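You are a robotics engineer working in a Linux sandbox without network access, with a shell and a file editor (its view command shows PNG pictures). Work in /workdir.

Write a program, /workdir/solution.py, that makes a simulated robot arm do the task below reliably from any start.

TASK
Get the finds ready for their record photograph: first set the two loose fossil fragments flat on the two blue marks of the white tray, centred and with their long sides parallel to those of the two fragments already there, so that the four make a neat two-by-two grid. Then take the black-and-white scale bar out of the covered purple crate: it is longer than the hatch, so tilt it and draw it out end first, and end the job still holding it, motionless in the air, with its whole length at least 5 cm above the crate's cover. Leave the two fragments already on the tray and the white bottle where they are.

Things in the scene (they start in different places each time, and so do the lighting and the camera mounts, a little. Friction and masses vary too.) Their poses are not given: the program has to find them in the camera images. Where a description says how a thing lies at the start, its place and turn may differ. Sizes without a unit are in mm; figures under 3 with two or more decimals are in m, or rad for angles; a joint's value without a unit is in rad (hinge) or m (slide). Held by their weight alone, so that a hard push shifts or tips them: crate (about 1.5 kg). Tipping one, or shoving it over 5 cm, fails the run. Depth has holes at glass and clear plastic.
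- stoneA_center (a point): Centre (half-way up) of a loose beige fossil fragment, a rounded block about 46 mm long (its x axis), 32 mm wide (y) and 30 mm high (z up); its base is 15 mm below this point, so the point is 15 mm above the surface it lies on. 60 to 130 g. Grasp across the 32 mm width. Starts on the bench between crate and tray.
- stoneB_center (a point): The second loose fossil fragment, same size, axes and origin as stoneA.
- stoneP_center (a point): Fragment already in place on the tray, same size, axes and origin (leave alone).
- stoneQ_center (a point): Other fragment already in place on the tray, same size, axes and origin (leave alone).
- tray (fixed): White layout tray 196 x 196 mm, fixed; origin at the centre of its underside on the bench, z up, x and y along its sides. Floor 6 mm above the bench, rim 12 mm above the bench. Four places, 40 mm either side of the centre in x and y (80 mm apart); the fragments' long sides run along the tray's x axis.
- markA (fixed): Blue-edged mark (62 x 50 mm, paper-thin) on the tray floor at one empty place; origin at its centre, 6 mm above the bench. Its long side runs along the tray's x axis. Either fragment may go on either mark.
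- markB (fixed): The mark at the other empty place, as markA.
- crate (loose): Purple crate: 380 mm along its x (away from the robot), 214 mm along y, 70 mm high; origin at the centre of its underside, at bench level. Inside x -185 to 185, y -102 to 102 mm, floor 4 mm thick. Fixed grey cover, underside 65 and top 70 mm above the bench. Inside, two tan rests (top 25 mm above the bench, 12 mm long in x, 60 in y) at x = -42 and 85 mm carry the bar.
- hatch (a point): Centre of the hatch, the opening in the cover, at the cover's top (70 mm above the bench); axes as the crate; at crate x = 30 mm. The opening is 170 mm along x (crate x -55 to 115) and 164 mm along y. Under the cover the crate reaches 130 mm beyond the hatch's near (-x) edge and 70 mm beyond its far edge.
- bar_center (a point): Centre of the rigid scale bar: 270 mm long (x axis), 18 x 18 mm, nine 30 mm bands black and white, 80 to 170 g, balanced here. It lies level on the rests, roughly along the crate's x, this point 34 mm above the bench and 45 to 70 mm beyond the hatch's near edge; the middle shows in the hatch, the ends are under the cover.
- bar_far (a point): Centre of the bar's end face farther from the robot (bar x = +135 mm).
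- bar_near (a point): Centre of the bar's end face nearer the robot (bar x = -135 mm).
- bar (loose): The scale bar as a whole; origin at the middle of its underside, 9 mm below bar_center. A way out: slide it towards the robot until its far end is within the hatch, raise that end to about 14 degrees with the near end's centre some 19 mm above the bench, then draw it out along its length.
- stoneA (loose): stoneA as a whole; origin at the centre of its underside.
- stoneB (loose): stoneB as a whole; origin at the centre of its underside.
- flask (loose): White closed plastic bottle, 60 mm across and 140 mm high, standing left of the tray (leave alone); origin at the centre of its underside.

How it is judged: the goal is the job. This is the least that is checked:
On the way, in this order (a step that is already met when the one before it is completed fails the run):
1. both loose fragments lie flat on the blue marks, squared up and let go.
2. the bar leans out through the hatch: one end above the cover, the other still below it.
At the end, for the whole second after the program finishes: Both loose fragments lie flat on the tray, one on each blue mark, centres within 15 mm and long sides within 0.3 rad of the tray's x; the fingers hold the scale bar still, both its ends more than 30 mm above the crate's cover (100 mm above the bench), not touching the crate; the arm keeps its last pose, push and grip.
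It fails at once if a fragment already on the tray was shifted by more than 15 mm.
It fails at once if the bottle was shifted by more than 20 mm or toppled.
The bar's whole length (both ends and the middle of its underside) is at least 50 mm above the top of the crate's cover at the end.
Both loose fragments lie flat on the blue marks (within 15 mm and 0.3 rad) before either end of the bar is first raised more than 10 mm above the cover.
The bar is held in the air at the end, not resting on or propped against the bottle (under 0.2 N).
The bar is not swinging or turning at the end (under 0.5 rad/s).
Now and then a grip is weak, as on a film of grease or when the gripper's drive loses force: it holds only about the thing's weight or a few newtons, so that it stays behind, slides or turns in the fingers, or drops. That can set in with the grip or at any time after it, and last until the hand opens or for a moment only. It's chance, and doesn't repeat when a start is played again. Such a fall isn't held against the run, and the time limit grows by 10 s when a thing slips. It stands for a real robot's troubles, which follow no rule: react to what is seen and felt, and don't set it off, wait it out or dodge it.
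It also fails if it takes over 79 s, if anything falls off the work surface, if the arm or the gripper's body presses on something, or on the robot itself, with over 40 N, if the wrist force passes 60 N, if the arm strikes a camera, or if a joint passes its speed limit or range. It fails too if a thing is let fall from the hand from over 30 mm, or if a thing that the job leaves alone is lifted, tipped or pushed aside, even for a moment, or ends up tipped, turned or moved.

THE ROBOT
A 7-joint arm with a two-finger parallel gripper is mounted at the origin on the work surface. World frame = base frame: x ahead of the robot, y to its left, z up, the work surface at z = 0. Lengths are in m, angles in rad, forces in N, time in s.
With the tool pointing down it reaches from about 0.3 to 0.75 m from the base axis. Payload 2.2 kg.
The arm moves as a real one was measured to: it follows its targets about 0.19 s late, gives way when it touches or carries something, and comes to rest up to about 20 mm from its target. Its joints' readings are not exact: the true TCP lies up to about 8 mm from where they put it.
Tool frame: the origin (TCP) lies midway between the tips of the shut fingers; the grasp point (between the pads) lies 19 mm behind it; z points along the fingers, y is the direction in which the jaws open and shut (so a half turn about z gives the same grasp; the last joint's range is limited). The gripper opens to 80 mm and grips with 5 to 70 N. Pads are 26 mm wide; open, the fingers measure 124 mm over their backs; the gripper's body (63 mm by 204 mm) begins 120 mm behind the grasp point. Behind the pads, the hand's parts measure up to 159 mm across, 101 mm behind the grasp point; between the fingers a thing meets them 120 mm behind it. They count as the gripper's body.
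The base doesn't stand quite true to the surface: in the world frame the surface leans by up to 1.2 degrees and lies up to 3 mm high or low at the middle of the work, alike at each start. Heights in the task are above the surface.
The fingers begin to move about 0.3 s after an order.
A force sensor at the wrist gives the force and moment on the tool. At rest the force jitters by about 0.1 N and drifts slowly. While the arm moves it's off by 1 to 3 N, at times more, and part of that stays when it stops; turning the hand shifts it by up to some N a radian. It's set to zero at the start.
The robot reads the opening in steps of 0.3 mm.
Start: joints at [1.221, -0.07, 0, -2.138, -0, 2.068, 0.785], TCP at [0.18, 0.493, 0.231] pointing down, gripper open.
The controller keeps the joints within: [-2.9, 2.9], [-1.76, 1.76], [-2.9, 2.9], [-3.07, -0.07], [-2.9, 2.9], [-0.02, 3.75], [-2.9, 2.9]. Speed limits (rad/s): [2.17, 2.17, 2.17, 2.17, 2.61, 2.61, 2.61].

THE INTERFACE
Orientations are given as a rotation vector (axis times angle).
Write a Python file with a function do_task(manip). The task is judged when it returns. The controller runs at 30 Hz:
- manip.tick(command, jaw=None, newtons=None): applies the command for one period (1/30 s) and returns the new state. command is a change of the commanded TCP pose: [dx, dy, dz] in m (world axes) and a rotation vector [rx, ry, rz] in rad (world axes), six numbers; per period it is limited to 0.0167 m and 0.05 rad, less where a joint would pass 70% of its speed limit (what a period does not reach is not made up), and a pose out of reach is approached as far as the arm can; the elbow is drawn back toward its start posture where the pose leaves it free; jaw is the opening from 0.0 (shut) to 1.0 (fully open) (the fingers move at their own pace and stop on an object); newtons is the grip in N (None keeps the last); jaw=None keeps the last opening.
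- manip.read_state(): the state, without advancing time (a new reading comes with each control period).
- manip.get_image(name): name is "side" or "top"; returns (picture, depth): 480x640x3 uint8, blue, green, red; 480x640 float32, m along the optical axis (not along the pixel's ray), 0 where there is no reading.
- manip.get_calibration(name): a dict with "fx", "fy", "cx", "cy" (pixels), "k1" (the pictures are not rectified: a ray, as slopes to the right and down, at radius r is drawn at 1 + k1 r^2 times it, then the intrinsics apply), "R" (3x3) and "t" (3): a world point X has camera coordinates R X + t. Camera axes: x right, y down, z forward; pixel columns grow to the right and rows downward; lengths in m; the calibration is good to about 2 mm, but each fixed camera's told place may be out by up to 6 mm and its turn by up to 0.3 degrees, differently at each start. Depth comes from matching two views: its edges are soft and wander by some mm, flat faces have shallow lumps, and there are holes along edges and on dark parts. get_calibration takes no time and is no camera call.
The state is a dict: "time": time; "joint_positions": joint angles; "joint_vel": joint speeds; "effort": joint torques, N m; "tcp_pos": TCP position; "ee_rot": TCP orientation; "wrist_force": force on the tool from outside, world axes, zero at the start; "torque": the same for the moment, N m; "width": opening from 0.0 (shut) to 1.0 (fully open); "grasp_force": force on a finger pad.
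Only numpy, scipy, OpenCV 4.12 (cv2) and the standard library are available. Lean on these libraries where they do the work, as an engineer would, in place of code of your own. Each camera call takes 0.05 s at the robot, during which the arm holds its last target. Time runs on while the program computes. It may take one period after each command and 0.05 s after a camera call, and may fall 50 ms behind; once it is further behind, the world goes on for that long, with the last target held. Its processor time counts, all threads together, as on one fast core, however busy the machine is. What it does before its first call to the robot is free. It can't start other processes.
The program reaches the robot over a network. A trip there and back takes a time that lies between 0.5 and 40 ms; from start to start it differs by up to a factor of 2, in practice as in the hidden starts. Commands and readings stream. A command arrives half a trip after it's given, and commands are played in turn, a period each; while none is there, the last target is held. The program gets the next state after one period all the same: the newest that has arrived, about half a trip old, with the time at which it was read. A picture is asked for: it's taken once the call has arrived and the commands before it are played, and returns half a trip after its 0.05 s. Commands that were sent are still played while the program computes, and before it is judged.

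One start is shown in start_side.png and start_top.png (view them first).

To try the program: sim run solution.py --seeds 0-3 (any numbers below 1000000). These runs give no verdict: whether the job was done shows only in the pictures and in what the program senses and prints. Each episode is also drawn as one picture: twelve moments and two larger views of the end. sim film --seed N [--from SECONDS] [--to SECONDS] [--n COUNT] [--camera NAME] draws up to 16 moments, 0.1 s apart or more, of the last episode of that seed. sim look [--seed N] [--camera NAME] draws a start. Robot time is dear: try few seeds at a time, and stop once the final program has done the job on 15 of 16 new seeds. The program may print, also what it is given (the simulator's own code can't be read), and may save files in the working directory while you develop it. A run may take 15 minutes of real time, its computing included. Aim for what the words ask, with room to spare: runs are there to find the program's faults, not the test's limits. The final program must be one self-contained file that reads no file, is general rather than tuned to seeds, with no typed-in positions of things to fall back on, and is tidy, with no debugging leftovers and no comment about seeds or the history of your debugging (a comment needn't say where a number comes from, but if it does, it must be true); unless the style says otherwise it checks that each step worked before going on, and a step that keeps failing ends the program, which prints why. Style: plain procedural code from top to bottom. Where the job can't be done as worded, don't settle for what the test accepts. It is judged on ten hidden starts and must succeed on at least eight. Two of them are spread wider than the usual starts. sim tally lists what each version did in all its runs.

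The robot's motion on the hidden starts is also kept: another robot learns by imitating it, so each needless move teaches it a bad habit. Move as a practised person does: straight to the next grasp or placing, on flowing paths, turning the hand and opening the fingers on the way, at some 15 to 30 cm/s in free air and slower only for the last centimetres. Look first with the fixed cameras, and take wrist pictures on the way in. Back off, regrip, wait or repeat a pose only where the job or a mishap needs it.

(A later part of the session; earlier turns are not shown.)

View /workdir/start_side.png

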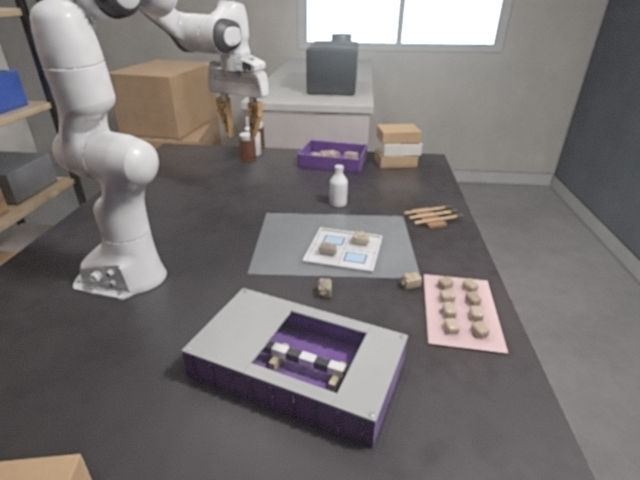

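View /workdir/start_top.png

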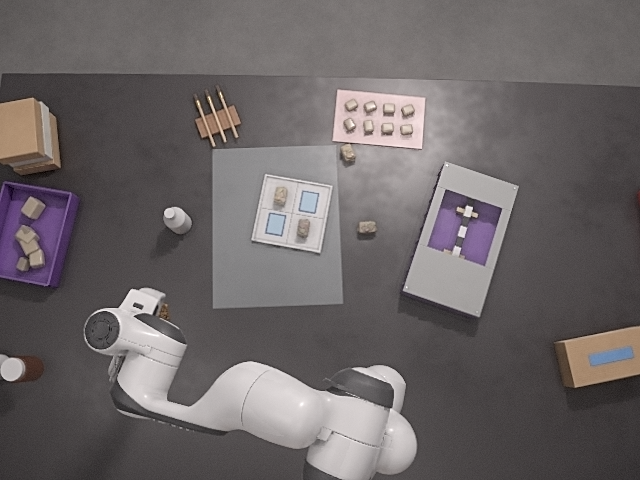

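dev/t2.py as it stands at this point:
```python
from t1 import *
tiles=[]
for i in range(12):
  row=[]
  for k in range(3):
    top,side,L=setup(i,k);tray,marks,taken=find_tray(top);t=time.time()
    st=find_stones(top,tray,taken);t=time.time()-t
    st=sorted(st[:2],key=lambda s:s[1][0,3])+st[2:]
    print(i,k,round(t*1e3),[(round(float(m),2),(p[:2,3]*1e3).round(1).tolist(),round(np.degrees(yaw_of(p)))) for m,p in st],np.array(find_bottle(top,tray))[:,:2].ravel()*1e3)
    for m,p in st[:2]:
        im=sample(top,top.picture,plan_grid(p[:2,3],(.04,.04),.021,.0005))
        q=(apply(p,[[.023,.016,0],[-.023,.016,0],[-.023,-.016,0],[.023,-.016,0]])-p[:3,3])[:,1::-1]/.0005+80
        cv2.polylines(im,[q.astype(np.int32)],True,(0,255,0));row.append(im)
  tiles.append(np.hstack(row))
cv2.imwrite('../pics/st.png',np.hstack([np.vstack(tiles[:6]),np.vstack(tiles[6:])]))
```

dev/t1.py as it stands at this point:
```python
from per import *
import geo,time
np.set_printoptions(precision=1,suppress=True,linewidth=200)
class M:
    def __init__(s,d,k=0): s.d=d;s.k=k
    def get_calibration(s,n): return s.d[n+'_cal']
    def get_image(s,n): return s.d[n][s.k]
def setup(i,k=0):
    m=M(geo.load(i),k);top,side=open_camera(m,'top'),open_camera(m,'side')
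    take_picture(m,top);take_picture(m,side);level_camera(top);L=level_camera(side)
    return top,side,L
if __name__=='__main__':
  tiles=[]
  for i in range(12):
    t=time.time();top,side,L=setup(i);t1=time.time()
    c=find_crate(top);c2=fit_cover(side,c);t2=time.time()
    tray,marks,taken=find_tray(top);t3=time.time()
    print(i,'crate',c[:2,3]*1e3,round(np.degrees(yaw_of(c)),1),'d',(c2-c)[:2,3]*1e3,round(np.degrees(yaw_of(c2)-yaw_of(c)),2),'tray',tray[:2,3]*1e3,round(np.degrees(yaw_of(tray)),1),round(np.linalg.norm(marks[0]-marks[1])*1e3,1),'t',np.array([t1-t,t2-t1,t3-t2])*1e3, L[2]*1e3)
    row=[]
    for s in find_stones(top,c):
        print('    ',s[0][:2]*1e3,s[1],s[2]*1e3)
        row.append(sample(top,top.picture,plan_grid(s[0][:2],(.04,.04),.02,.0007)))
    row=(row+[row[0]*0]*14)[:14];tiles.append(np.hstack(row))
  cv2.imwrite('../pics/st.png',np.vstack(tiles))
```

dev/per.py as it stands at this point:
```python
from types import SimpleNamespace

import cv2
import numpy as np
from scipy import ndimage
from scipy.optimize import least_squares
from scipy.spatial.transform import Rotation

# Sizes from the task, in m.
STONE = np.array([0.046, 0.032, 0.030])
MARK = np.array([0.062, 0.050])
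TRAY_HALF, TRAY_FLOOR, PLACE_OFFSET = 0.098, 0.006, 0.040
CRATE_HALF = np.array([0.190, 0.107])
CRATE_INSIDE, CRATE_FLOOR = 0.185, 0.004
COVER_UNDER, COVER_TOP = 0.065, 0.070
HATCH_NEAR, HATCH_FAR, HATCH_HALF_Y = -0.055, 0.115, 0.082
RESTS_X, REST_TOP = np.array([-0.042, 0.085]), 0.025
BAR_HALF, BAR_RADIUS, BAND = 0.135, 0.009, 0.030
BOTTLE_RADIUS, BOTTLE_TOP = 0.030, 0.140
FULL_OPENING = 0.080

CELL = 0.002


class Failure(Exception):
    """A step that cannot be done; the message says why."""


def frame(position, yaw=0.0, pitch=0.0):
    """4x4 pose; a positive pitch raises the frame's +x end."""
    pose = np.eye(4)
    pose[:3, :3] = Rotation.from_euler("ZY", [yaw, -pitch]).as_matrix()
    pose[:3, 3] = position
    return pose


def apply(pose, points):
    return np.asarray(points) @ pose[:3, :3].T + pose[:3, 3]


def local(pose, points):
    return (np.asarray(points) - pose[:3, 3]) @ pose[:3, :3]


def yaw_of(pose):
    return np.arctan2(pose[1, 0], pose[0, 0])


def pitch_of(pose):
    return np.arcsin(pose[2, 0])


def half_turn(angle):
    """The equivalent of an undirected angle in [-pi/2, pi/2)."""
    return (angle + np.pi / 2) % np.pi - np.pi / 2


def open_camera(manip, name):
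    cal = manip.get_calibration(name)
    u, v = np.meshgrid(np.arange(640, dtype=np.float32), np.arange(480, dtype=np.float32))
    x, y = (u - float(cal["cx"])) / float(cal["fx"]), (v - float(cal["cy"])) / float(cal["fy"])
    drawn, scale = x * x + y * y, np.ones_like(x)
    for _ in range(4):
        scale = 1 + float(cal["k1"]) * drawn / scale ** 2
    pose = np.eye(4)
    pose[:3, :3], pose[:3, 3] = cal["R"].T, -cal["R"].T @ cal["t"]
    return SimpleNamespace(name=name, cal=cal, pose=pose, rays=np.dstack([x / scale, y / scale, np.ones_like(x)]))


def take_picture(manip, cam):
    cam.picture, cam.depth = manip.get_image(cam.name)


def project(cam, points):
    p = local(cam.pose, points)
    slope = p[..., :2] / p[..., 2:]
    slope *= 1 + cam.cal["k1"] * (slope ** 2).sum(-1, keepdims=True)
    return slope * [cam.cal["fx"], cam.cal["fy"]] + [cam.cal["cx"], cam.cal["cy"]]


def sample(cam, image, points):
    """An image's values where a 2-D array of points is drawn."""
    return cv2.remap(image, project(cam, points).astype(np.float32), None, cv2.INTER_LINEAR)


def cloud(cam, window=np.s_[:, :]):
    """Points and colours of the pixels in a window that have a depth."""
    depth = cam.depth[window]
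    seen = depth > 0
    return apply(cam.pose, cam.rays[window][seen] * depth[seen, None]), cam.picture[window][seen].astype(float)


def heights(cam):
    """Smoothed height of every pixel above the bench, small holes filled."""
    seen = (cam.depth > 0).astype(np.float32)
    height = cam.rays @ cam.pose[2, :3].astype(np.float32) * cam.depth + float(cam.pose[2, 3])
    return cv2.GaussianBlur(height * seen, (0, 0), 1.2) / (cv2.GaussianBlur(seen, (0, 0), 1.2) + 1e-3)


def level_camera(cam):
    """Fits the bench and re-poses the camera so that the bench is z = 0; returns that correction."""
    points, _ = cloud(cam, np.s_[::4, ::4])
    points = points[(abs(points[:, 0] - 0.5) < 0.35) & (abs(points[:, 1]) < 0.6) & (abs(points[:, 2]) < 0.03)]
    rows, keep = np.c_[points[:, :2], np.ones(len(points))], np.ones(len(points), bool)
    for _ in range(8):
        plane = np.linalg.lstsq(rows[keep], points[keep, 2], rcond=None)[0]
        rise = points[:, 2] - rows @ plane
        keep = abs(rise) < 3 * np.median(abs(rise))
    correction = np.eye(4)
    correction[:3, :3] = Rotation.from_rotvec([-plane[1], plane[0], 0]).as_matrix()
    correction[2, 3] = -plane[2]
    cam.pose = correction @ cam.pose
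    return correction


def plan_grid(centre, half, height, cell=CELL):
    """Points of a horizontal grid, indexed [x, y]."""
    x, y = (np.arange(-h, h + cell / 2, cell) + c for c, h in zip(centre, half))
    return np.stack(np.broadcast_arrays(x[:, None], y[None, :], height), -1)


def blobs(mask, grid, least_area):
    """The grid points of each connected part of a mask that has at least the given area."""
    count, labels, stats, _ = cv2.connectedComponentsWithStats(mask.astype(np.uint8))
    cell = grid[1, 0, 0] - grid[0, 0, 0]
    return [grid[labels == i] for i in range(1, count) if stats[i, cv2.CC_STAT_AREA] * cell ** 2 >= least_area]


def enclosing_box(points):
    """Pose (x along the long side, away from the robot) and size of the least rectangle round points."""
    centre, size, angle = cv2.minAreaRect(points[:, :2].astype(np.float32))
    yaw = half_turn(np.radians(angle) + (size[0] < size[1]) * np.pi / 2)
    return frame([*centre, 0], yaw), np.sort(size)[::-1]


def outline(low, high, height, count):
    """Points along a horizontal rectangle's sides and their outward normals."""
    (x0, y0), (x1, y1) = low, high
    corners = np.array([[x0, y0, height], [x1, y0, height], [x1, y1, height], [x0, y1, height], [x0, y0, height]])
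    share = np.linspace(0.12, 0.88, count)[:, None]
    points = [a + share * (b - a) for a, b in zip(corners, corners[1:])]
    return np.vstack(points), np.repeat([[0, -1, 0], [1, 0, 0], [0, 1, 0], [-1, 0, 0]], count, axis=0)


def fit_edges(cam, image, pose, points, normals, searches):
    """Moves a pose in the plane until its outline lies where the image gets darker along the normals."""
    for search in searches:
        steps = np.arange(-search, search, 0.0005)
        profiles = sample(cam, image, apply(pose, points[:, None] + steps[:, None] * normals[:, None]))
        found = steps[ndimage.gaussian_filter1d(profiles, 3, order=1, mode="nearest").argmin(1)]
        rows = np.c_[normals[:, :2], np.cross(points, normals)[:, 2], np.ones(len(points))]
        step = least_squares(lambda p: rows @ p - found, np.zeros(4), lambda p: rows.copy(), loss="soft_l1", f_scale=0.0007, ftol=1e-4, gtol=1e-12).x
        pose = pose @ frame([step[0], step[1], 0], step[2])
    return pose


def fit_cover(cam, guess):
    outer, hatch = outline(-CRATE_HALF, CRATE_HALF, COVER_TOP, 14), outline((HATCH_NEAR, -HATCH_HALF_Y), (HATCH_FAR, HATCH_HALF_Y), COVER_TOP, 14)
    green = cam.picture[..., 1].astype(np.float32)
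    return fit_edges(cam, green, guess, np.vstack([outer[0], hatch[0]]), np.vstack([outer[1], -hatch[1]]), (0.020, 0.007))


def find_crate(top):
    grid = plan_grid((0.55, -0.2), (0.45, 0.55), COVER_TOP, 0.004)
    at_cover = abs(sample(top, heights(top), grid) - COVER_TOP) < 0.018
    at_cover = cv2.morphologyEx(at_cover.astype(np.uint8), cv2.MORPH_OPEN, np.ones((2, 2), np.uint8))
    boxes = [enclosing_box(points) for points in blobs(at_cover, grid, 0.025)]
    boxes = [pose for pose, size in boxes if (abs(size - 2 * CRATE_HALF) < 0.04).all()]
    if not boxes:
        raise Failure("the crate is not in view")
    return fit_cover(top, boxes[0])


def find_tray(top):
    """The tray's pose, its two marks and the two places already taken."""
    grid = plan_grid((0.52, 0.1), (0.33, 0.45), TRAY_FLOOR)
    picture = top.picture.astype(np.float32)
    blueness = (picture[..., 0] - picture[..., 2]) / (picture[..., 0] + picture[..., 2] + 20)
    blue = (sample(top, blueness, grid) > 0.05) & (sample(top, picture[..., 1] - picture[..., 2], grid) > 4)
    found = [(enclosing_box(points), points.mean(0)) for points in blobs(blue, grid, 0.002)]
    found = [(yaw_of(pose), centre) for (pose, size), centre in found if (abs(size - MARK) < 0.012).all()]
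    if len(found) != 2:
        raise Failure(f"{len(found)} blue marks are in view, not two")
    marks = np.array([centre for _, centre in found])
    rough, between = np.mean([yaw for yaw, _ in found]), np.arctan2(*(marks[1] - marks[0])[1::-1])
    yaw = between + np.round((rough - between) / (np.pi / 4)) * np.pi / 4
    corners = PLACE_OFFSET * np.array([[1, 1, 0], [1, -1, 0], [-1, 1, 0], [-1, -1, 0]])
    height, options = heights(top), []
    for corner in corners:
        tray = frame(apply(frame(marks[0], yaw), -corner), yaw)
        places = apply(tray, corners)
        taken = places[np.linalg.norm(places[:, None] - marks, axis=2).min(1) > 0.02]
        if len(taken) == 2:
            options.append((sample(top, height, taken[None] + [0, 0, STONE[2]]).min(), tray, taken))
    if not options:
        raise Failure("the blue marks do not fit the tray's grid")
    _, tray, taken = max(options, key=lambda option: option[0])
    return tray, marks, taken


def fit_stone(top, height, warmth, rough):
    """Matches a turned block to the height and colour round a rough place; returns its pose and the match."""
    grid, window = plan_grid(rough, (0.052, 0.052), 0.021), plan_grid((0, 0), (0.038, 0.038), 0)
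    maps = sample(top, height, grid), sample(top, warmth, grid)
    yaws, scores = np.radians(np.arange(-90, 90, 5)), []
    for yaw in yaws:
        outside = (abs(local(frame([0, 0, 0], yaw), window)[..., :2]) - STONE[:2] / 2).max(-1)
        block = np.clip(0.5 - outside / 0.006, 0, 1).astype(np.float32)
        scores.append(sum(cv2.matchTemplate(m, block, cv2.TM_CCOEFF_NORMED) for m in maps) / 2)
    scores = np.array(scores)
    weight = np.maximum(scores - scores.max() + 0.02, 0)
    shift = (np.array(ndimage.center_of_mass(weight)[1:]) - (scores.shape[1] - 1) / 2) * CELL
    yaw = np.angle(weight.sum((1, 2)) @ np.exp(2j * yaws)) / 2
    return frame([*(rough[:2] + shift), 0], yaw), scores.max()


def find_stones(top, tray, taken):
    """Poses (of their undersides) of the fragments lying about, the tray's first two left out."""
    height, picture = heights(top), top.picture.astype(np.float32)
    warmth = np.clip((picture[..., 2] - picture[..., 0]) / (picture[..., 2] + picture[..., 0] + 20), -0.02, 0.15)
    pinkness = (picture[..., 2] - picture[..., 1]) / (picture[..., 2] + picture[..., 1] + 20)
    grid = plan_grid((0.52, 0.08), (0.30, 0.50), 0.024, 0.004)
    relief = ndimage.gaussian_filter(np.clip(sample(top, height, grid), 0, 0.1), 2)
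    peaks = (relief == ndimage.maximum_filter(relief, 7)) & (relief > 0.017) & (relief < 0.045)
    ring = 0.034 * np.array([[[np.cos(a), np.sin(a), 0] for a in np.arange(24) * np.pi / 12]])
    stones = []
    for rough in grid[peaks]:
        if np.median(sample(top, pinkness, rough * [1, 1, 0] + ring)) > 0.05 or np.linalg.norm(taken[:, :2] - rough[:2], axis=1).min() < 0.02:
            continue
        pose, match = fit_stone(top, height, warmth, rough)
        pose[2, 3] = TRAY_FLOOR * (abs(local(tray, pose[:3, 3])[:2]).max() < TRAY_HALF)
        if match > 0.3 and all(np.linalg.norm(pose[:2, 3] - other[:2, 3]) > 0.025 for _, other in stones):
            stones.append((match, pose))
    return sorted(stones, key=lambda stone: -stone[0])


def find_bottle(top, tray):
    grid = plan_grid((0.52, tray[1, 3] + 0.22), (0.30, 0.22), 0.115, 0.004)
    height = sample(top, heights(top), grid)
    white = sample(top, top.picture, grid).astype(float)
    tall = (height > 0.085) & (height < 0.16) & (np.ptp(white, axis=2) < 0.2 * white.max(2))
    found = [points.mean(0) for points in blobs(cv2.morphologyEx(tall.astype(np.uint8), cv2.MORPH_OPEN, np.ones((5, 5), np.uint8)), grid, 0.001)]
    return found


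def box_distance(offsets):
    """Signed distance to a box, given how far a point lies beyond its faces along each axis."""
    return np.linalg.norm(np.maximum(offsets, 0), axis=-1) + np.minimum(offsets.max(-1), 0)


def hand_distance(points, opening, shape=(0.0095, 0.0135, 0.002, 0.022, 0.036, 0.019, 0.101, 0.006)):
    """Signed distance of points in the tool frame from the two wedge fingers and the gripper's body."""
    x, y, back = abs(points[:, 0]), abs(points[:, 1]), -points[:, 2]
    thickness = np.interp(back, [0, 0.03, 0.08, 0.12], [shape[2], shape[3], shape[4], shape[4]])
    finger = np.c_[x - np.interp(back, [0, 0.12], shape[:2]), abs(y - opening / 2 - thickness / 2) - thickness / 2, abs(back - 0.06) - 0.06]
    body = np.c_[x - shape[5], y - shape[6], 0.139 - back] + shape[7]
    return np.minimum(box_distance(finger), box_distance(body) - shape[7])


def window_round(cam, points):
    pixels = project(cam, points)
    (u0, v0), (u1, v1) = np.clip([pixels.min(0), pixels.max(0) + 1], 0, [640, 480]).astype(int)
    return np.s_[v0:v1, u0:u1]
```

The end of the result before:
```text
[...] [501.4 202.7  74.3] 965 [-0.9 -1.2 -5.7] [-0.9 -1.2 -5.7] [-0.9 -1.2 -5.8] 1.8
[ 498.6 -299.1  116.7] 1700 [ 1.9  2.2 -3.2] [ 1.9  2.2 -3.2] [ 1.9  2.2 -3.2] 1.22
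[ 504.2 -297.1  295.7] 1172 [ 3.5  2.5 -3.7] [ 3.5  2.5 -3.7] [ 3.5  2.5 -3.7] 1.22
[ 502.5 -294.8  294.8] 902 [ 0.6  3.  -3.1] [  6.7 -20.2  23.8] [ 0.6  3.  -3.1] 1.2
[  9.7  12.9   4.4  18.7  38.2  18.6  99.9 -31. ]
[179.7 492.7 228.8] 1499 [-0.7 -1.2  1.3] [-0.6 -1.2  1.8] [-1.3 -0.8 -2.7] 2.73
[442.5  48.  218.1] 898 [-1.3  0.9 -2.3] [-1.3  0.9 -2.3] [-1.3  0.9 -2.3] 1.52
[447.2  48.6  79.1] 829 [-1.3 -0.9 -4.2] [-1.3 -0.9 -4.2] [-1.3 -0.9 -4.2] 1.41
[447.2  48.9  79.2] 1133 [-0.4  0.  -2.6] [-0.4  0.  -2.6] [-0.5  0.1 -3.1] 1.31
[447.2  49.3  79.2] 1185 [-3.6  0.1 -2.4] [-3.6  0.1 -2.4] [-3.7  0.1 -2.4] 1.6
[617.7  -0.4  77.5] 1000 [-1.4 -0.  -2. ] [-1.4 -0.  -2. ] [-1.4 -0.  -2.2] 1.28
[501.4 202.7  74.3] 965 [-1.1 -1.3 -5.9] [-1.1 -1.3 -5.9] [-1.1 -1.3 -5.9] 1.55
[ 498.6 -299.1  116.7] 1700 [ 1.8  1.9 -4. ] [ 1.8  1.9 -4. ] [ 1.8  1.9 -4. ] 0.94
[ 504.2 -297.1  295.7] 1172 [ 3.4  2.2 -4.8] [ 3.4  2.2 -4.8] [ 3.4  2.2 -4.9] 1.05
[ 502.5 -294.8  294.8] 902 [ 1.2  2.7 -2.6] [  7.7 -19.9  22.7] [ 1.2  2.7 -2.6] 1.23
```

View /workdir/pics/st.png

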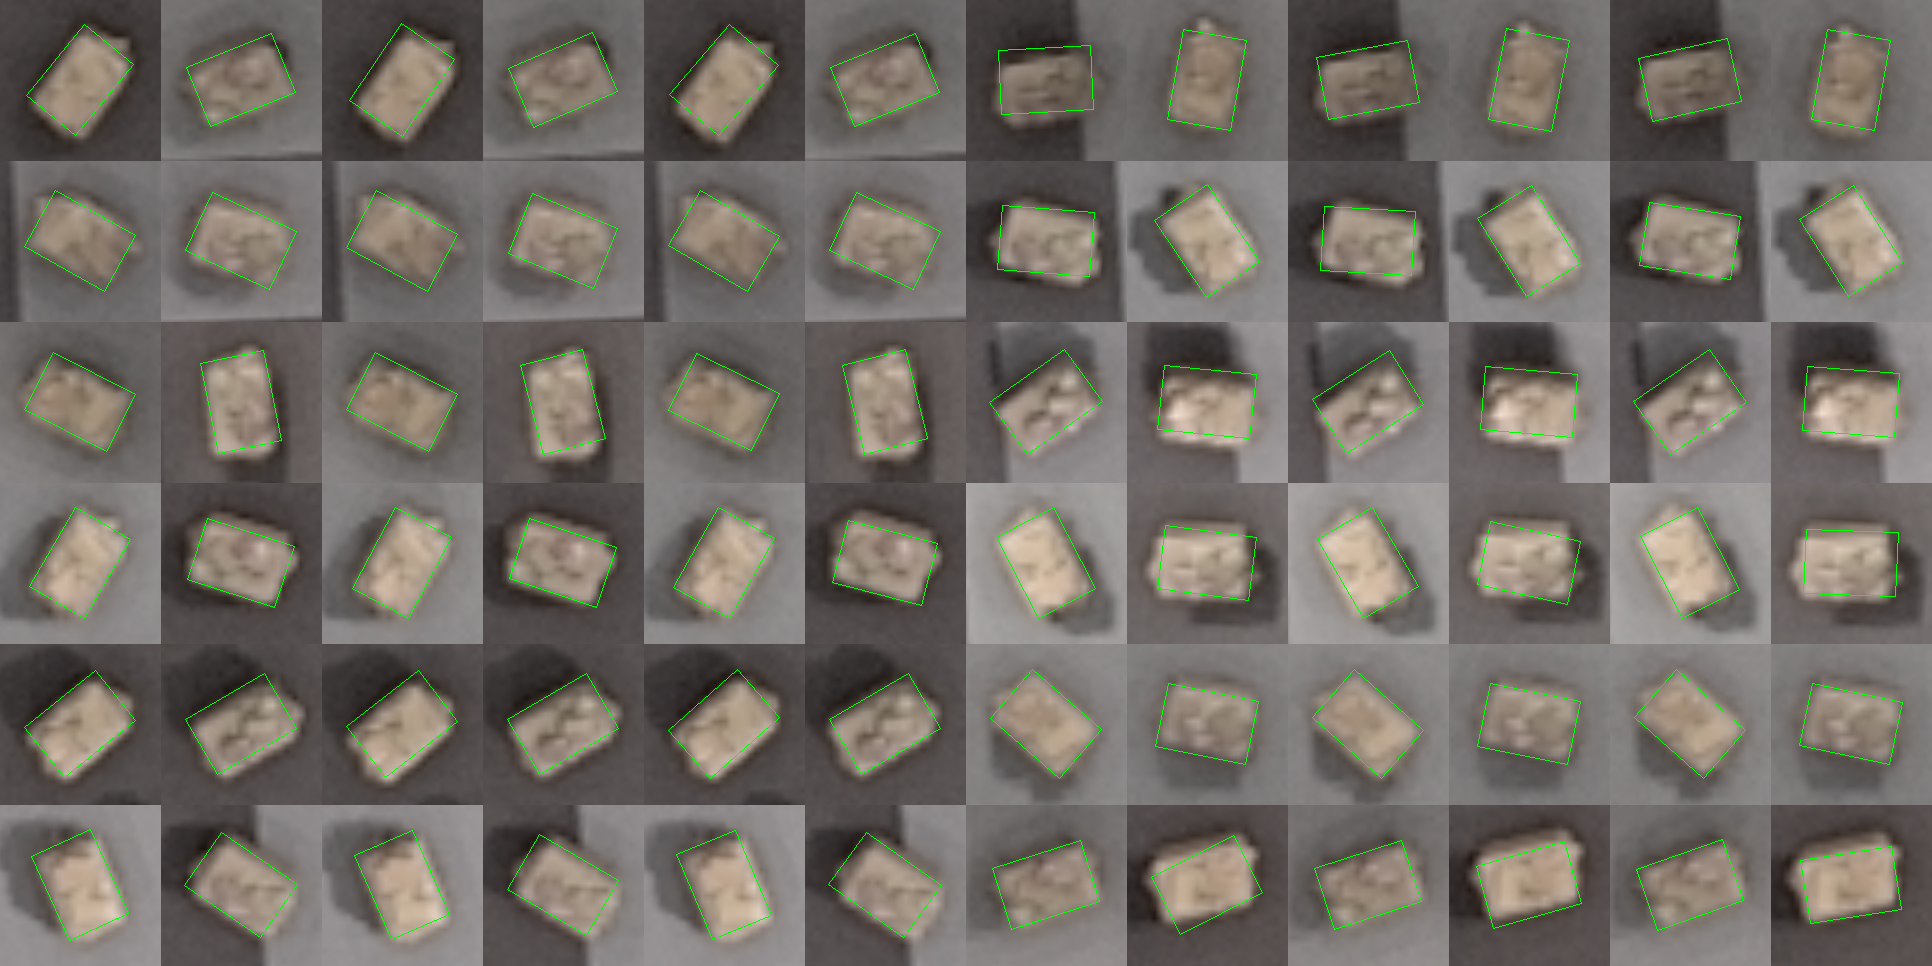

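```bash
cd /workdir/dev; python3 - <<'E'
s=open('per.py').read()
s=s.replace("warmth = np.clip((picture[..., 2] - picture[..., 0]) / (picture[..., 2] + picture[..., 0] + 20), -0.02, 0.15)","warmth = picture[..., 2] - picture[..., 0]")
s=s.replace("plan_grid(rough, (0.052, 0.052), 0.021)","plan_grid(rough, (0.052, 0.052), 0.019)")
s+='''

def box_corners(low, high):
    return np.array(np.meshgrid(*zip(low, high))).reshape(3, -1).T


def find_bar(side, crate, hand, opening):
    """The pose of the bar's centre, in, above or beside the crate, from the side camera; None if unseen."""
    low, high = np.array([-0.26, -0.19, 0.009]), np.array([0.34, 0.19, 0.33])
    window = window_round(side, apply(crate, box_corners(low, high)))
    depth, cross = side.depth[window], cv2.getStructuringElement(cv2.MORPH_CROSS, (3, 3))
    step = cv2.dilate(depth, cross) - cv2.erode(np.where(depth > 0, depth, 9), cross)
    points, colours = cloud(side, window)
    p = local(crate, points)
    x, y, z = p[:, 0], abs(p[:, 1]), p[:, 2]
    in_hatch = (x > HATCH_NEAR + 0.008) & (x < HATCH_FAR - 0.008) & (y < HATCH_HALF_Y - 0.008)
    inside = (abs(x) < CRATE_INSIDE - 0.01) & (y < 0.09) & (z < COVER_UNDER - 0.008)
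    beside = (abs(x) > CRATE_HALF[0] + 0.015) | (y > CRATE_HALF[1] + 0.015)
    rests = (abs(x[:, None] - RESTS_X).min(1) < 0.010) & (z < REST_TOP + 0.003)
    keep = (p > low).all(1) & (p < high).all(1) & (in_hatch | inside | beside | (z > COVER_TOP + 0.008)) & ~rests
    keep &= (step[depth > 0] < 0.016) & (np.ptp(colours, axis=1) < 10 + 0.12 * colours.max(1))
    points, brightness = points[keep], colours[keep, 1]
    in_tool = local(hand, points)
    clear = (hand_distance(in_tool, opening) > 0.008) & (in_tool[:, 2] > -0.11)
    points, brightness = points[clear], brightness[clear]
    if len(points) < 60:
        return None

    # The axis: the line through two points that most others lie close to, refined as a square rod.
    a, b = points[np.random.default_rng(0).integers(len(points), size=(2, 150))]
    lines = (b - a) / (np.linalg.norm(b - a, axis=1, keepdims=True) + 1e-9)
    offsets = points[::max(1, len(points) // 400)] - a[:, None]
    support = ((offsets ** 2).sum(2) - np.einsum("ijk,ik->ij", offsets, lines) ** 2 < 0.011 ** 2).sum(1)
    best = support.argmax()
    near = np.linalg.norm(np.cross(points - a[best], lines[best]), axis=1) < 0.022
    points, brightness = points[near], brightness[near]
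    if len(points) < 60:
        return None
    line = lines[best] * np.sign(lines[best] @ crate[:3, 0])
    centre = points.mean(0)
    away = (centre - side.pose[:3, 3]) / np.linalg.norm(centre - side.pose[:3, 3])
    rough = frame(centre + 0.007 * away, np.arctan2(line[1], line[0]), np.arcsin(line[2]))

    def rod(v):
        return frame(apply(rough, [0, v[0], v[1]]), yaw_of(rough) + 10 * v[2], pitch_of(rough) + 10 * v[3])

    fit = least_squares(lambda v: 1000 * box_distance(abs(local(rod(v), points)[:, 1:]) - BAR_RADIUS),
                        np.full(4, 1e-4), loss="cauchy", f_scale=1.5, x_scale=1e-3, ftol=1e-4)
    axis, on_bar = rod(fit.x), abs(fit.fun) < 4
    if on_bar.sum() < 60:
        return None

    # The centre along it: where the bands match, and the camera does not see through the rod.
    along, brightness = local(axis, points[on_bar])[:, 0], brightness[on_bar]
    white = brightness > np.percentile(brightness, [10, 90]).mean()
    shifts = np.arange(-0.15, 0.15, 0.001)
    from_centre = along - shifts[:, None]
    agree = ((np.round(from_centre / BAND) % 2 == 1) == white) & (abs(from_centre) < BAR_HALF + 0.003)
    stations = np.arange(-0.29, 0.29, 0.003)
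    probes = apply(axis, stations[:, None] * [1, 0, 0])
    through = sample(side, side.depth, probes[None])[0] > local(side.pose, probes)[:, 2] + 0.008
    p = local(crate, probes)
    in_wall = (abs(abs(p[:, 0]) - CRATE_HALF[0] - 0.01) < 0.01) & (abs(p[:, 1]) < CRATE_HALF[1]) & (p[:, 2] < COVER_UNDER)
    score = agree.mean(1) - ((abs(stations - shifts[:, None]) < BAR_HALF) & (through | in_wall | (p[:, 2] < 0))).sum(1) / 100
    score = ndimage.gaussian_filter1d(score, 1.5)
    print('   ',len(points),on_bar.sum(),score.max().round(2),np.sort(score[(score==ndimage.maximum_filter1d(score,21))])[-2].round(2),end=' ')
    if score.max() < 0.7:
        return None
    return axis @ frame([shifts[score.argmax()], 0, 0])
'''
open('per.py','w').write(s)
E
python3 t2.py | cut -c1-100 | awk 'NR%3!=0 || 1' | head -40
cat > t4.py <<'E'
from t1 import *
tiles=[]
for i in range(12):
  for k in range(2):
    top,side,L=setup(i,k);c0=find_crate(top);c=fit_cover(side,c0);t=time.time()
    b=find_bar(side,c,frame([.18,.49,.23])@np.diag([1,-1,-1,1]),.08);t=time.time()-t
    r=np.linalg.inv(c)@b
    pts,nr=zip(*[outline((x-.015,-.009),(x+.015,.009),.043,5) for x in(-.03,.03,.09)])
    g=c0@frame([r[0,3],r[1,3],0],yaw_of(r))
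    r2=np.linalg.inv(c0)@fit_edges(top,top.picture[...,1].astype(np.float32),g,np.vstack(pts),np.vstack(nr),(.008,.006))
    print(i,round(t*1e3),r[:3,3]*1e3,np.degrees([yaw_of(r),pitch_of(r)]),'top',r2[:2,3]*1e3,np.degrees([yaw_of(r2)]))
  row=[]
  for cam,cc in((top,c0),(side,c)):
    im=cam.picture.copy();uv=project(cam,cc[None,:3,3])[0].astype(int);im=cv2.resize(im,None,fx=3,fy=3,interpolation=cv2.INTER_CUBIC)
    P=np.vstack([apply(cc,outline(-CRATE_HALF,CRATE_HALF,.07,14)[0]),apply(cc,outline((HATCH_NEAR, -HATCH_HALF_Y), (HATCH_FAR, HATCH_HALF_Y),.07,14)[0]),apply(cc@r,[[x,y,.009] for x in np.arange(-.135,.14,.03) for y in(-.009,.009)])])
    for q in project(cam,P): cv2.circle(im,tuple((q*3+1).round().astype(int)),2,(0,255,0),-1)
    im=cv2.copyMakeBorder(im,300,300,400,400,0);w=180 if cam is top else 380
    row.append(im[uv[1]*3+300-260:uv[1]*3+300+200,uv[0]*3+400-w:uv[0]*3+400+w])
  tiles.append(np.hstack(row))
cv2.imwrite('../pics/bar.png',np.hstack([np.vstack([tiles[i] for i in(0,3,5)]),np.vstack([tiles[i] for i in(6,8,11)])]))
E
python3 t4.py
```

View /workdir/pics/bar.png

```text
0 0 55 [(0.94, [545.2, -11.6], -37), (0.94, [684.4, 179.5], -69)] [435.8 525.2]
0 1 51 [(0.93, [544.3, -12.6], -33), (0.94, [684.9, 179.9], -68)] [437.2 522.6]
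0 2 52 [(0.94, [544.0, -11.5], -37), (0.95, [684.7, 179.4], -69)] [436.4 525.9]
1 0 53 [(0.94, [422.6, 89.1], 61), (0.92, [690.1, 136.0], 68)] [478.4 557.6]
1 1 54 [(0.93, [423.1, 88.7], 62), (0.91, [690.2, 136.5], 70)] [478.1 556.2]
1 2 52 [(0.92, [422.9, 88.6], 60), (0.91, [689.6, 135.9], 68)] [477.9 557.5]
2 0 53 [(0.94, [386.7, 177.3], 64), (0.94, [572.3, -48.1], 7)] [463.8 478.7]
2 1 55 [(0.94, [386.1, 176.1], 64), (0.94, [571.7, -48.4], 8)] [464.9 479.1]
2 2 53 [(0.93, [386.2, 177.7], 65), (0.94, [572.0, -48.2], 9)] [466.3 477.9]
3 0 53 [(0.92, [534.7, 142.7], -30), (0.93, [570.4, 1.1], 72)] [487.3 562.7]
3 1 54 [(0.94, [534.7, 141.9], -28), (0.94, [570.2, 2.1], 71)] [488.5 563.8]
3 2 56 [(0.94, [534.2, 141.3], -29), (0.93, [570.9, 1.2], 72)] [488.3 563. ]
4 0 53 [(0.95, [466.9, -40.0], -50), (0.94, [541.5, -8.8], -60)] [521.7 529.2]
4 1 55 [(0.94, [465.9, -39.3], -50), (0.94, [541.6, -7.4], -59)] [521.  530.7]
4 2 60 [(0.95, [467.0, -40.7], -49), (0.93, [542.0, -6.7], -59)] [523.3 532.5]
5 0 55 [(0.95, [560.0, 167.4], 23), (0.94, [635.5, 62.4], 57)] [524.6 584.9]
5 1 55 [(0.95, [559.7, 167.2], 23), (0.93, [635.2, 61.9], 59)] [526.6 585.4]
5 2 54 [(0.95, [560.0, 166.8], 22), (0.94, [634.9, 61.5], 57)] [525.1 584.7]
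6 0 56 [(0.93, [460.0, 40.1], -82), (0.95, [541.6, 165.1], -11)] [446.  580.9]
6 1 53 [(0.93, [460.9, 40.2], -80), (0.94, [539.9, 166.3], -13)] [445.4 580. ]
6 2 53 [(0.93, [461.2, 40.4], -79), (0.93, [538.7, 166.7], -12)] [445.6 581.2]
7 0 55 [(0.94, [421.2, 20.3], 77), (0.95, [495.1, 163.4], 34)] [522.6 572.2]
7 1 54 [(0.94, [421.0, 20.0], 77), (0.95, [494.1, 163.1], 33)] [524.  573.4]
7 2 52 [(0.94, [422.0, 21.0], 75), (0.94, [495.8, 163.4], 33)] [522.6 573.1]
8 0 53 [(0.94, [447.2, 77.9], -53), (0.93, [651.4, 56.7], 86)] [562.9 511.3]
8 1 56 [(0.94, [446.5, 78.5], -55), (0.94, [651.8, 55.5], 85)] [561.2 509.3]
8 2 54 [(0.94, [447.6, 78.0], -54), (0.94, [652.8, 55.7], 86)] [561.5 508.7]
9 0 53 [(0.94, [473.1, 97.1], 26), (0.94, [653.2, -37.0], 89)] [466.6 531.4]
9 1 56 [(0.93, [472.8, 97.7], 28), (0.93, [653.9, -37.4], 88)] [464.4 528.8]
9 2 56 [(0.93, [474.4, 98.4], 26), (0.93, [653.0, -36.6], -89)] [468.  531.1]
10 0 54 [(0.94, [420.9, 122.6], 49), (0.93, [507.3, 111.6], 79)] [583.2 550.3]
10 1 53 [(0.92, [419.8, 122.9], 49), (0.93, [507.3, 112.2], 79)] [586.1 549. ]
10 2 57 [(0.95, [421.8, 121.5], 49), (0.94, [506.7, 112.3], 78)] [586.7 550.3]
11 0 55 [(0.94, [410.7, 128.1], -72), (0.92, [644.2, -4.7], -75)] [468.2 539.3]
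11 1 55 [(0.94, [410.7, 127.7], -72), (0.91, [645.0, -5.4], -76)] [468.  541.8]
11 2 55 [(0.95, [411.2, 127.7], -71), (0.92, [644.3, -4.3], -79)] [467.9 539.7]
    852 841 0.72 0.72 0 60 [-2.3 -0.7 33.9] [-0.4  0. ] top [-1.7 -1. ] [-0.6]
    833 821 0.71 0.7 0 55 [-1.8 -1.2 33.5] [-0.2  0.6] top [-1.8 -1. ] [-0.5]
    1069 1039 0.72 0.7 1 56 [ 2.9 -4.6 32.7] [2.5 0.6] top [ 3.  -4.5] [2.1]
    993 983 0.72 0.7 1 52 [ 2.4 -4.4 32.8] [2.1 0.1] top [ 3.1 -4.5] [2.1]
    819 799 0.74 0.74 2 44 [-5.1  5.2 33.6] [-2.3  0.4] top [-5.5  5.2] [-2.1]
    809 794 0.73 0.73 2 44 [-6.1  5.2 33.4] [-2.   0.6] top [-5.5  5.2] [-2.1]
    889 881 0.67 0.63 
Traceback (most recent call last):
  File "/workdir/dev/t4.py", line 7, in <module>
    r=np.linalg.inv(c)@b
      ~~~~~~~~~~~~~~~~^~
ValueError: matmul: Input operand 1 does not have enough dimensions (has 0, gufunc core with signature (n?,k),(k,m?)->(n?,m?) requires 1)
```

```text
The path /workdir/pics/bar.png does not exist. Please provide a valid path.
```

```bash
cd /workdir/dev; python3 - <<'E'
s=open('per.py').read()
s=s.replace("def find_bar(side, crate, hand, opening):","def find_bar(side, crate, hand, opening, expected):")
s=s.replace("white = brightness > np.percentile(brightness, [10, 90]).mean()","white = brightness > np.sqrt(np.percentile(brightness, [10, 75]).prod())")
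s=s.replace("""    score = agree.mean(1) - ((abs(stations - shifts[:, None]) < BAR_HALF) & (through | in_wall | (p[:, 2] < 0))).sum(1) / 100
    score = ndimage.gaussian_filter1d(score, 1.5)
""","""    impossible = 0.01 * through + 0.04 * (in_wall | (p[:, 2] < 0))
    score = ndimage.gaussian_filter1d(agree.mean(1) - (abs(stations - shifts[:, None]) < BAR_HALF - 0.003) @ impossible, 1.5)
    score -= 0.5 * abs(shifts - local(axis, expected)[0])
""").replace("score.max() < 0.7","score.max() < 0.6")
open('per.py','w').write(s)
E
sed -i 's/,.08);t=/,.08,apply(c,[0,0,.034]));t=/' t4.py; python3 t4.py
```

View /workdir/pics/bar.png

```text
    852 841 0.77 0.74 0 57 [-1.3 -0.7 33.9] [-0.4  0. ] top [-1.7 -1. ] [-0.6]
    833 821 0.77 0.74 0 50 [-1.8 -1.2 33.5] [-0.2  0.6] top [-1.8 -1. ] [-0.5]
    1069 1039 0.74 0.69 1 52 [ 2.9 -4.6 32.7] [2.5 0.6] top [ 3.  -4.5] [2.1]
    993 983 0.76 0.69 1 50 [ 2.4 -4.4 32.8] [2.1 0.1] top [ 3.1 -4.5] [2.1]
    819 799 0.82 0.79 2 41 [-6.1  5.2 33.6] [-2.3  0.4] top [-5.5  5.2] [-2.1]
    809 794 0.81 0.79 2 41 [-6.1  5.2 33.4] [-2.   0.6] top [-5.5  5.2] [-2.1]
    889 881 0.67 0.56 3 49 [ 7.8  5.1 32.7] [1.1 0.6] top [10.4  5.2] [1.5]
    892 882 0.68 0.57 3 49 [ 8.6  5.1 32.9] [1.5 0.6] top [10.4  5.2] [1.4]
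    760 753 0.68 0.66 4 46 [-7.2 -1.4 33.5] [-1.3 -0.1] top [-7.2 -0.2] [-2.3]
    757 748 0.69 0.66 4 46 [-7.9 -1.3 33.6] [-1.4 -0.1] top [-7.2 -0.2] [-2.4]
    857 833 0.73 0.66 5 49 [ 1.6  3.4 33.8] [-1.8 -0.3] top [5.1 2.5] [-2.5]
    842 827 0.73 0.68 5 49 [ 2.9  3.3 33.8] [-2.5 -0.4] top [5.1 2.6] [-2.5]
    693 625 0.83 0.72 6 43 [ 5.1 -1.8 31.9] [-1.4  0.3] top [ 5.6 -1.2] [-1.8]
    688 633 0.81 0.7 6 40 [ 5.2 -1.9 32.1] [-1.1  0.3] top [ 5.6 -1.1] [-1.9]
    676 669 0.67 0.65 7 44 [-7.5 -1.5 32.6] [-2.2  0.6] top [-8.1 -0.2] [-3.]
    669 660 0.67 0.65 7 42 [-7.8 -1.4 32.9] [-2.3  1. ] top [-8.  -0.1] [-3.2]
    857 747 0.76 0.72 8 45 [-1.6  4.7 33.7] [ 1.5 -0.6] top [-2.1  4.5] [2.]
    884 769 0.74 0.71 8 47 [-2.2  4.4 34.1] [ 2.9 -0.3] top [-2.1  4.5] [2.]
    945 934 0.92 0.74 9 49 [10.7 -0.8 33.6] [-0.4 -0.2] top [12.1 -1.5] [-0.5]
    968 959 0.92 0.75 9 46 [10.6 -0.7 33.6] [-0.1 -0.2] top [12.  -1.5] [-0.5]
    853 847 0.82 0.67 10 44 [13.6  2.1 33.8] [-0.7 -0.2] top [14.8  1.8] [-1.1]
    858 847 0.87 0.72 10 44 [13.6  2.  33.4] [-0.4 -0.3] top [14.8  1.8] [-1.2]
    842 814 0.71 0.6 11 41 [ 8.1  5.4 33.4] [2.2 0.1] top [8.  6.4] [2.3]
    881 815 0.72 0.59 11 44 [ 8.1  5.3 33.8] [ 2.4 -0.1] top [8.  6.4] [2.2]
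```

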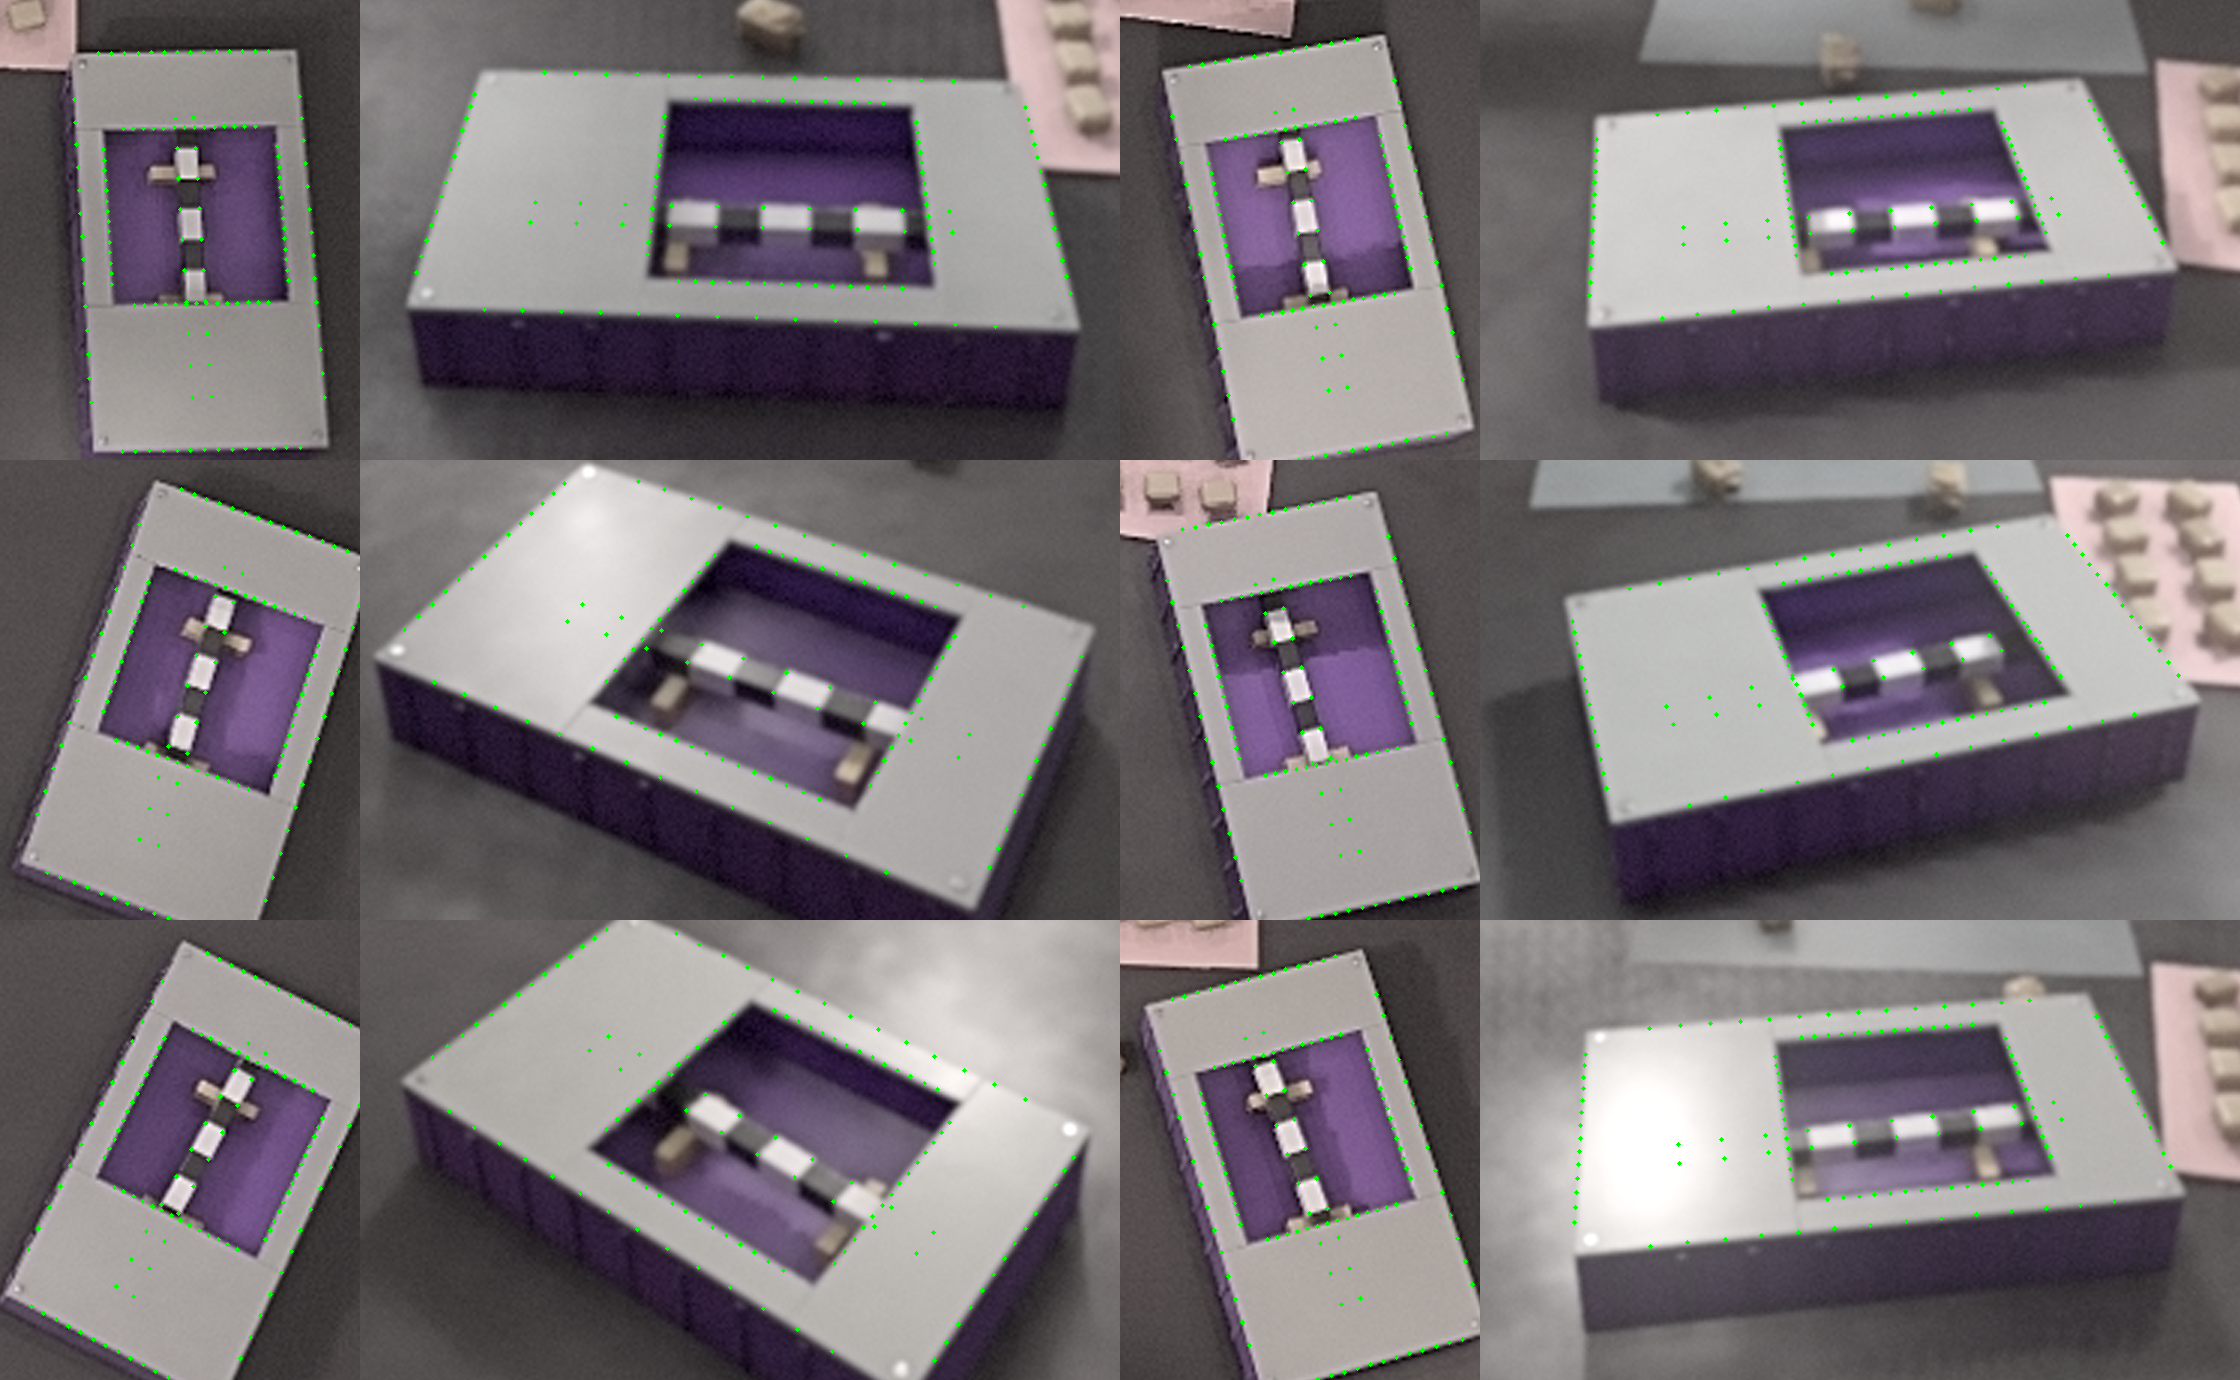

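```bash
cd /workdir/dev; cat > t5.py <<'E'
from per import *
np.set_printoptions(precision=1,suppress=True,linewidth=200)
def boxd(P,lo,hi): lo,hi=np.array(lo),np.array(hi);return box_distance(abs(P-(lo+hi)/2)-(hi-lo)/2).min()
obs={'floor':((-200,-10),(200,4)),'wall':((-200,0),(-185,70)),'nearcov':((-190,65),(-55,70)),'farcov':((115,65),(190,70)),'rest1':((-48,0),(-36,25)),'rest2':((79,0),(91,25))}
u=np.linspace(-135,135,271);B=np.r_[np.c_[u,u*0+9],np.c_[u,u*0-9]]
F=np.array([[10+s*13,z] for s in(-1,1) for z in np.arange(-12,110,2)])
keys=np.array([(5,42,0),(-33,43,3),(-33,52,14),(20,69,17),(90,101,20),(88,140,15),(55,175,0)],float)
for a,b in zip(keys,keys[1:]):
  for t in (0,.25,.5,.75):
    x,z,th=a+(b-a)*t;th=np.radians(th);R=np.array([[np.cos(th),np.sin(th)],[-np.sin(th),np.cos(th)]])
    print(a+(b-a)*t,{k:round(boxd(B@R+[x,z],*v)) for k,v in obs.items()},'finger',round(min(boxd(F@R+[x,z],*v) for v in obs.values())))
import pickle
d=pickle.load(open('../data/probe.pkl','rb'));C=np.array([l[0] for l in d['log']]);X=np.array([l[2]['tcp_pos'] for l in d['log']]);T=np.array([l[2]['time'] for l in d['log']])
for lag in(.19,.21,.23,.25):
  print(lag,[round(1e3*np.std(X-np.mean([np.c_[tuple(np.interp(T-lag-s*w,T,C[:,i]) for i in range(3))] for s in(-1,-.5,0,.5,1)],0)),2) for w in(0,.06,.12,.18)])
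E
python3 t5.py
```

```text
[ 5. 42.  0.] {'floor': 29, 'wall': 55, 'nearcov': 14, 'farcov': 14, 'rest1': 8, 'rest2': 8} finger 26
[-4.5 42.2  0.8] {'floor': 27, 'wall': 45, 'nearcov': 14, 'farcov': 12, 'rest1': 8, 'rest2': 9} finger 26
[-14.   42.5   1.5] {'floor': 26, 'wall': 36, 'nearcov': 15, 'farcov': 10, 'rest1': 8, 'rest2': 11} finger 20
[-23.5  42.8   2.2] {'floor': 24, 'wall': 26, 'nearcov': 14, 'farcov': 9, 'rest1': 8, 'rest2': 13} finger 11
[-33.  43.   3.] {'floor': 23, 'wall': 17, 'nearcov': 14, 'farcov': 15, 'rest1': 8, 'rest2': 15} finger 6
[-33.   45.2   5.8] {'floor': 19, 'wall': 17, 'nearcov': 13, 'farcov': 15, 'rest1': 10, 'rest2': 22} finger 8
[-33.   47.5   8.5] {'floor': 15, 'wall': 17, 'nearcov': 12, 'farcov': 15, 'rest1': 11, 'rest2': 30} finger 10
[-33.   49.8  11.2] {'floor': 11, 'wall': 18, 'nearcov': 10, 'farcov': 14, 'rest1': 12, 'rest2': 37} finger 13
[-33.  52.  14.] {'floor': 7, 'wall': 19, 'nearcov': 9, 'farcov': 16, 'rest1': 14, 'rest2': 44} finger 14
[-19.8  56.2  14.8] {'floor': 9, 'wall': 32, 'nearcov': 8, 'farcov': 12, 'rest1': 14, 'rest2': 46} finger 25
[-6.5 60.5 15.5] {'floor': 12, 'wall': 46, 'nearcov': 8, 'farcov': 14, 'rest1': 14, 'rest2': 48} finger 38
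[ 6.8 64.8 16.2] {'floor': 14, 'wall': 60, 'nearcov': 9, 'farcov': 16, 'rest1': 14, 'rest2': 49} finger 48
[20. 69. 17.] {'floor': 17, 'wall': 73, 'nearcov': 9, 'farcov': 18, 'rest1': 13, 'rest2': 50} finger 52
[37.5 77.  17.8] {'floor': 23, 'wall': 91, 'nearcov': 8, 'farcov': 21, 'rest1': 14, 'rest2': 53} finger 50
[55.  85.  18.5] {'floor': 30, 'wall': 109, 'nearcov': 7, 'farcov': 24, 'rest1': 15, 'rest2': 56} finger 36
[72.5 93.  19.2] {'floor': 36, 'wall': 127, 'nearcov': 7, 'farcov': 27, 'rest1': 16, 'rest2': 57} finger 26
[ 90. 101.  20.] {'floor': 42, 'wall': 145, 'nearcov': 15, 'farcov': 29, 'rest1': 21, 'rest2': 59} finger 28
[ 89.5 110.8  18.8] {'floor': 55, 'wall': 144, 'nearcov': 15, 'farcov': 38, 'rest1': 34, 'rest2': 69} finger 37
[ 89.  120.5  17.5] {'floor': 67, 'wall': 144, 'nearcov': 18, 'farcov': 47, 'rest1': 46, 'rest2': 79} finger 46
[ 88.5 130.2  16.2] {'floor': 80, 'wall': 145, 'nearcov': 21, 'farcov': 56, 'rest1': 59, 'rest2': 89} finger 55
[ 88. 140.  15.] {'floor': 92, 'wall': 147, 'nearcov': 30, 'farcov': 66, 'rest1': 71, 'rest2': 100} finger 64
[ 79.8 148.8  11.2] {'floor': 110, 'wall': 141, 'nearcov': 44, 'farcov': 75, 'rest1': 89, 'rest2': 112} finger 72
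[ 71.5 157.5   7.5] {'floor': 127, 'wall': 138, 'nearcov': 61, 'farcov': 83, 'rest1': 107, 'rest2': 123} finger 81
[ 63.2 166.2   3.8] {'floor': 144, 'wall': 138, 'nearcov': 78, 'farcov': 90, 'rest1': 125, 'rest2': 133} finger 90
0.19 [np.float64(5.05), np.float64(5.06), np.float64(5.11), np.float64(5.25)]
0.21 [np.float64(4.29), np.float64(4.3), np.float64(4.37), np.float64(4.55)]
0.23 [np.float64(3.87), np.float64(3.89), np.float64(3.97), np.float64(4.18)]
0.25 [np.float64(3.91), np.float64(3.93), np.float64(4.01), np.float64(4.21)]
```

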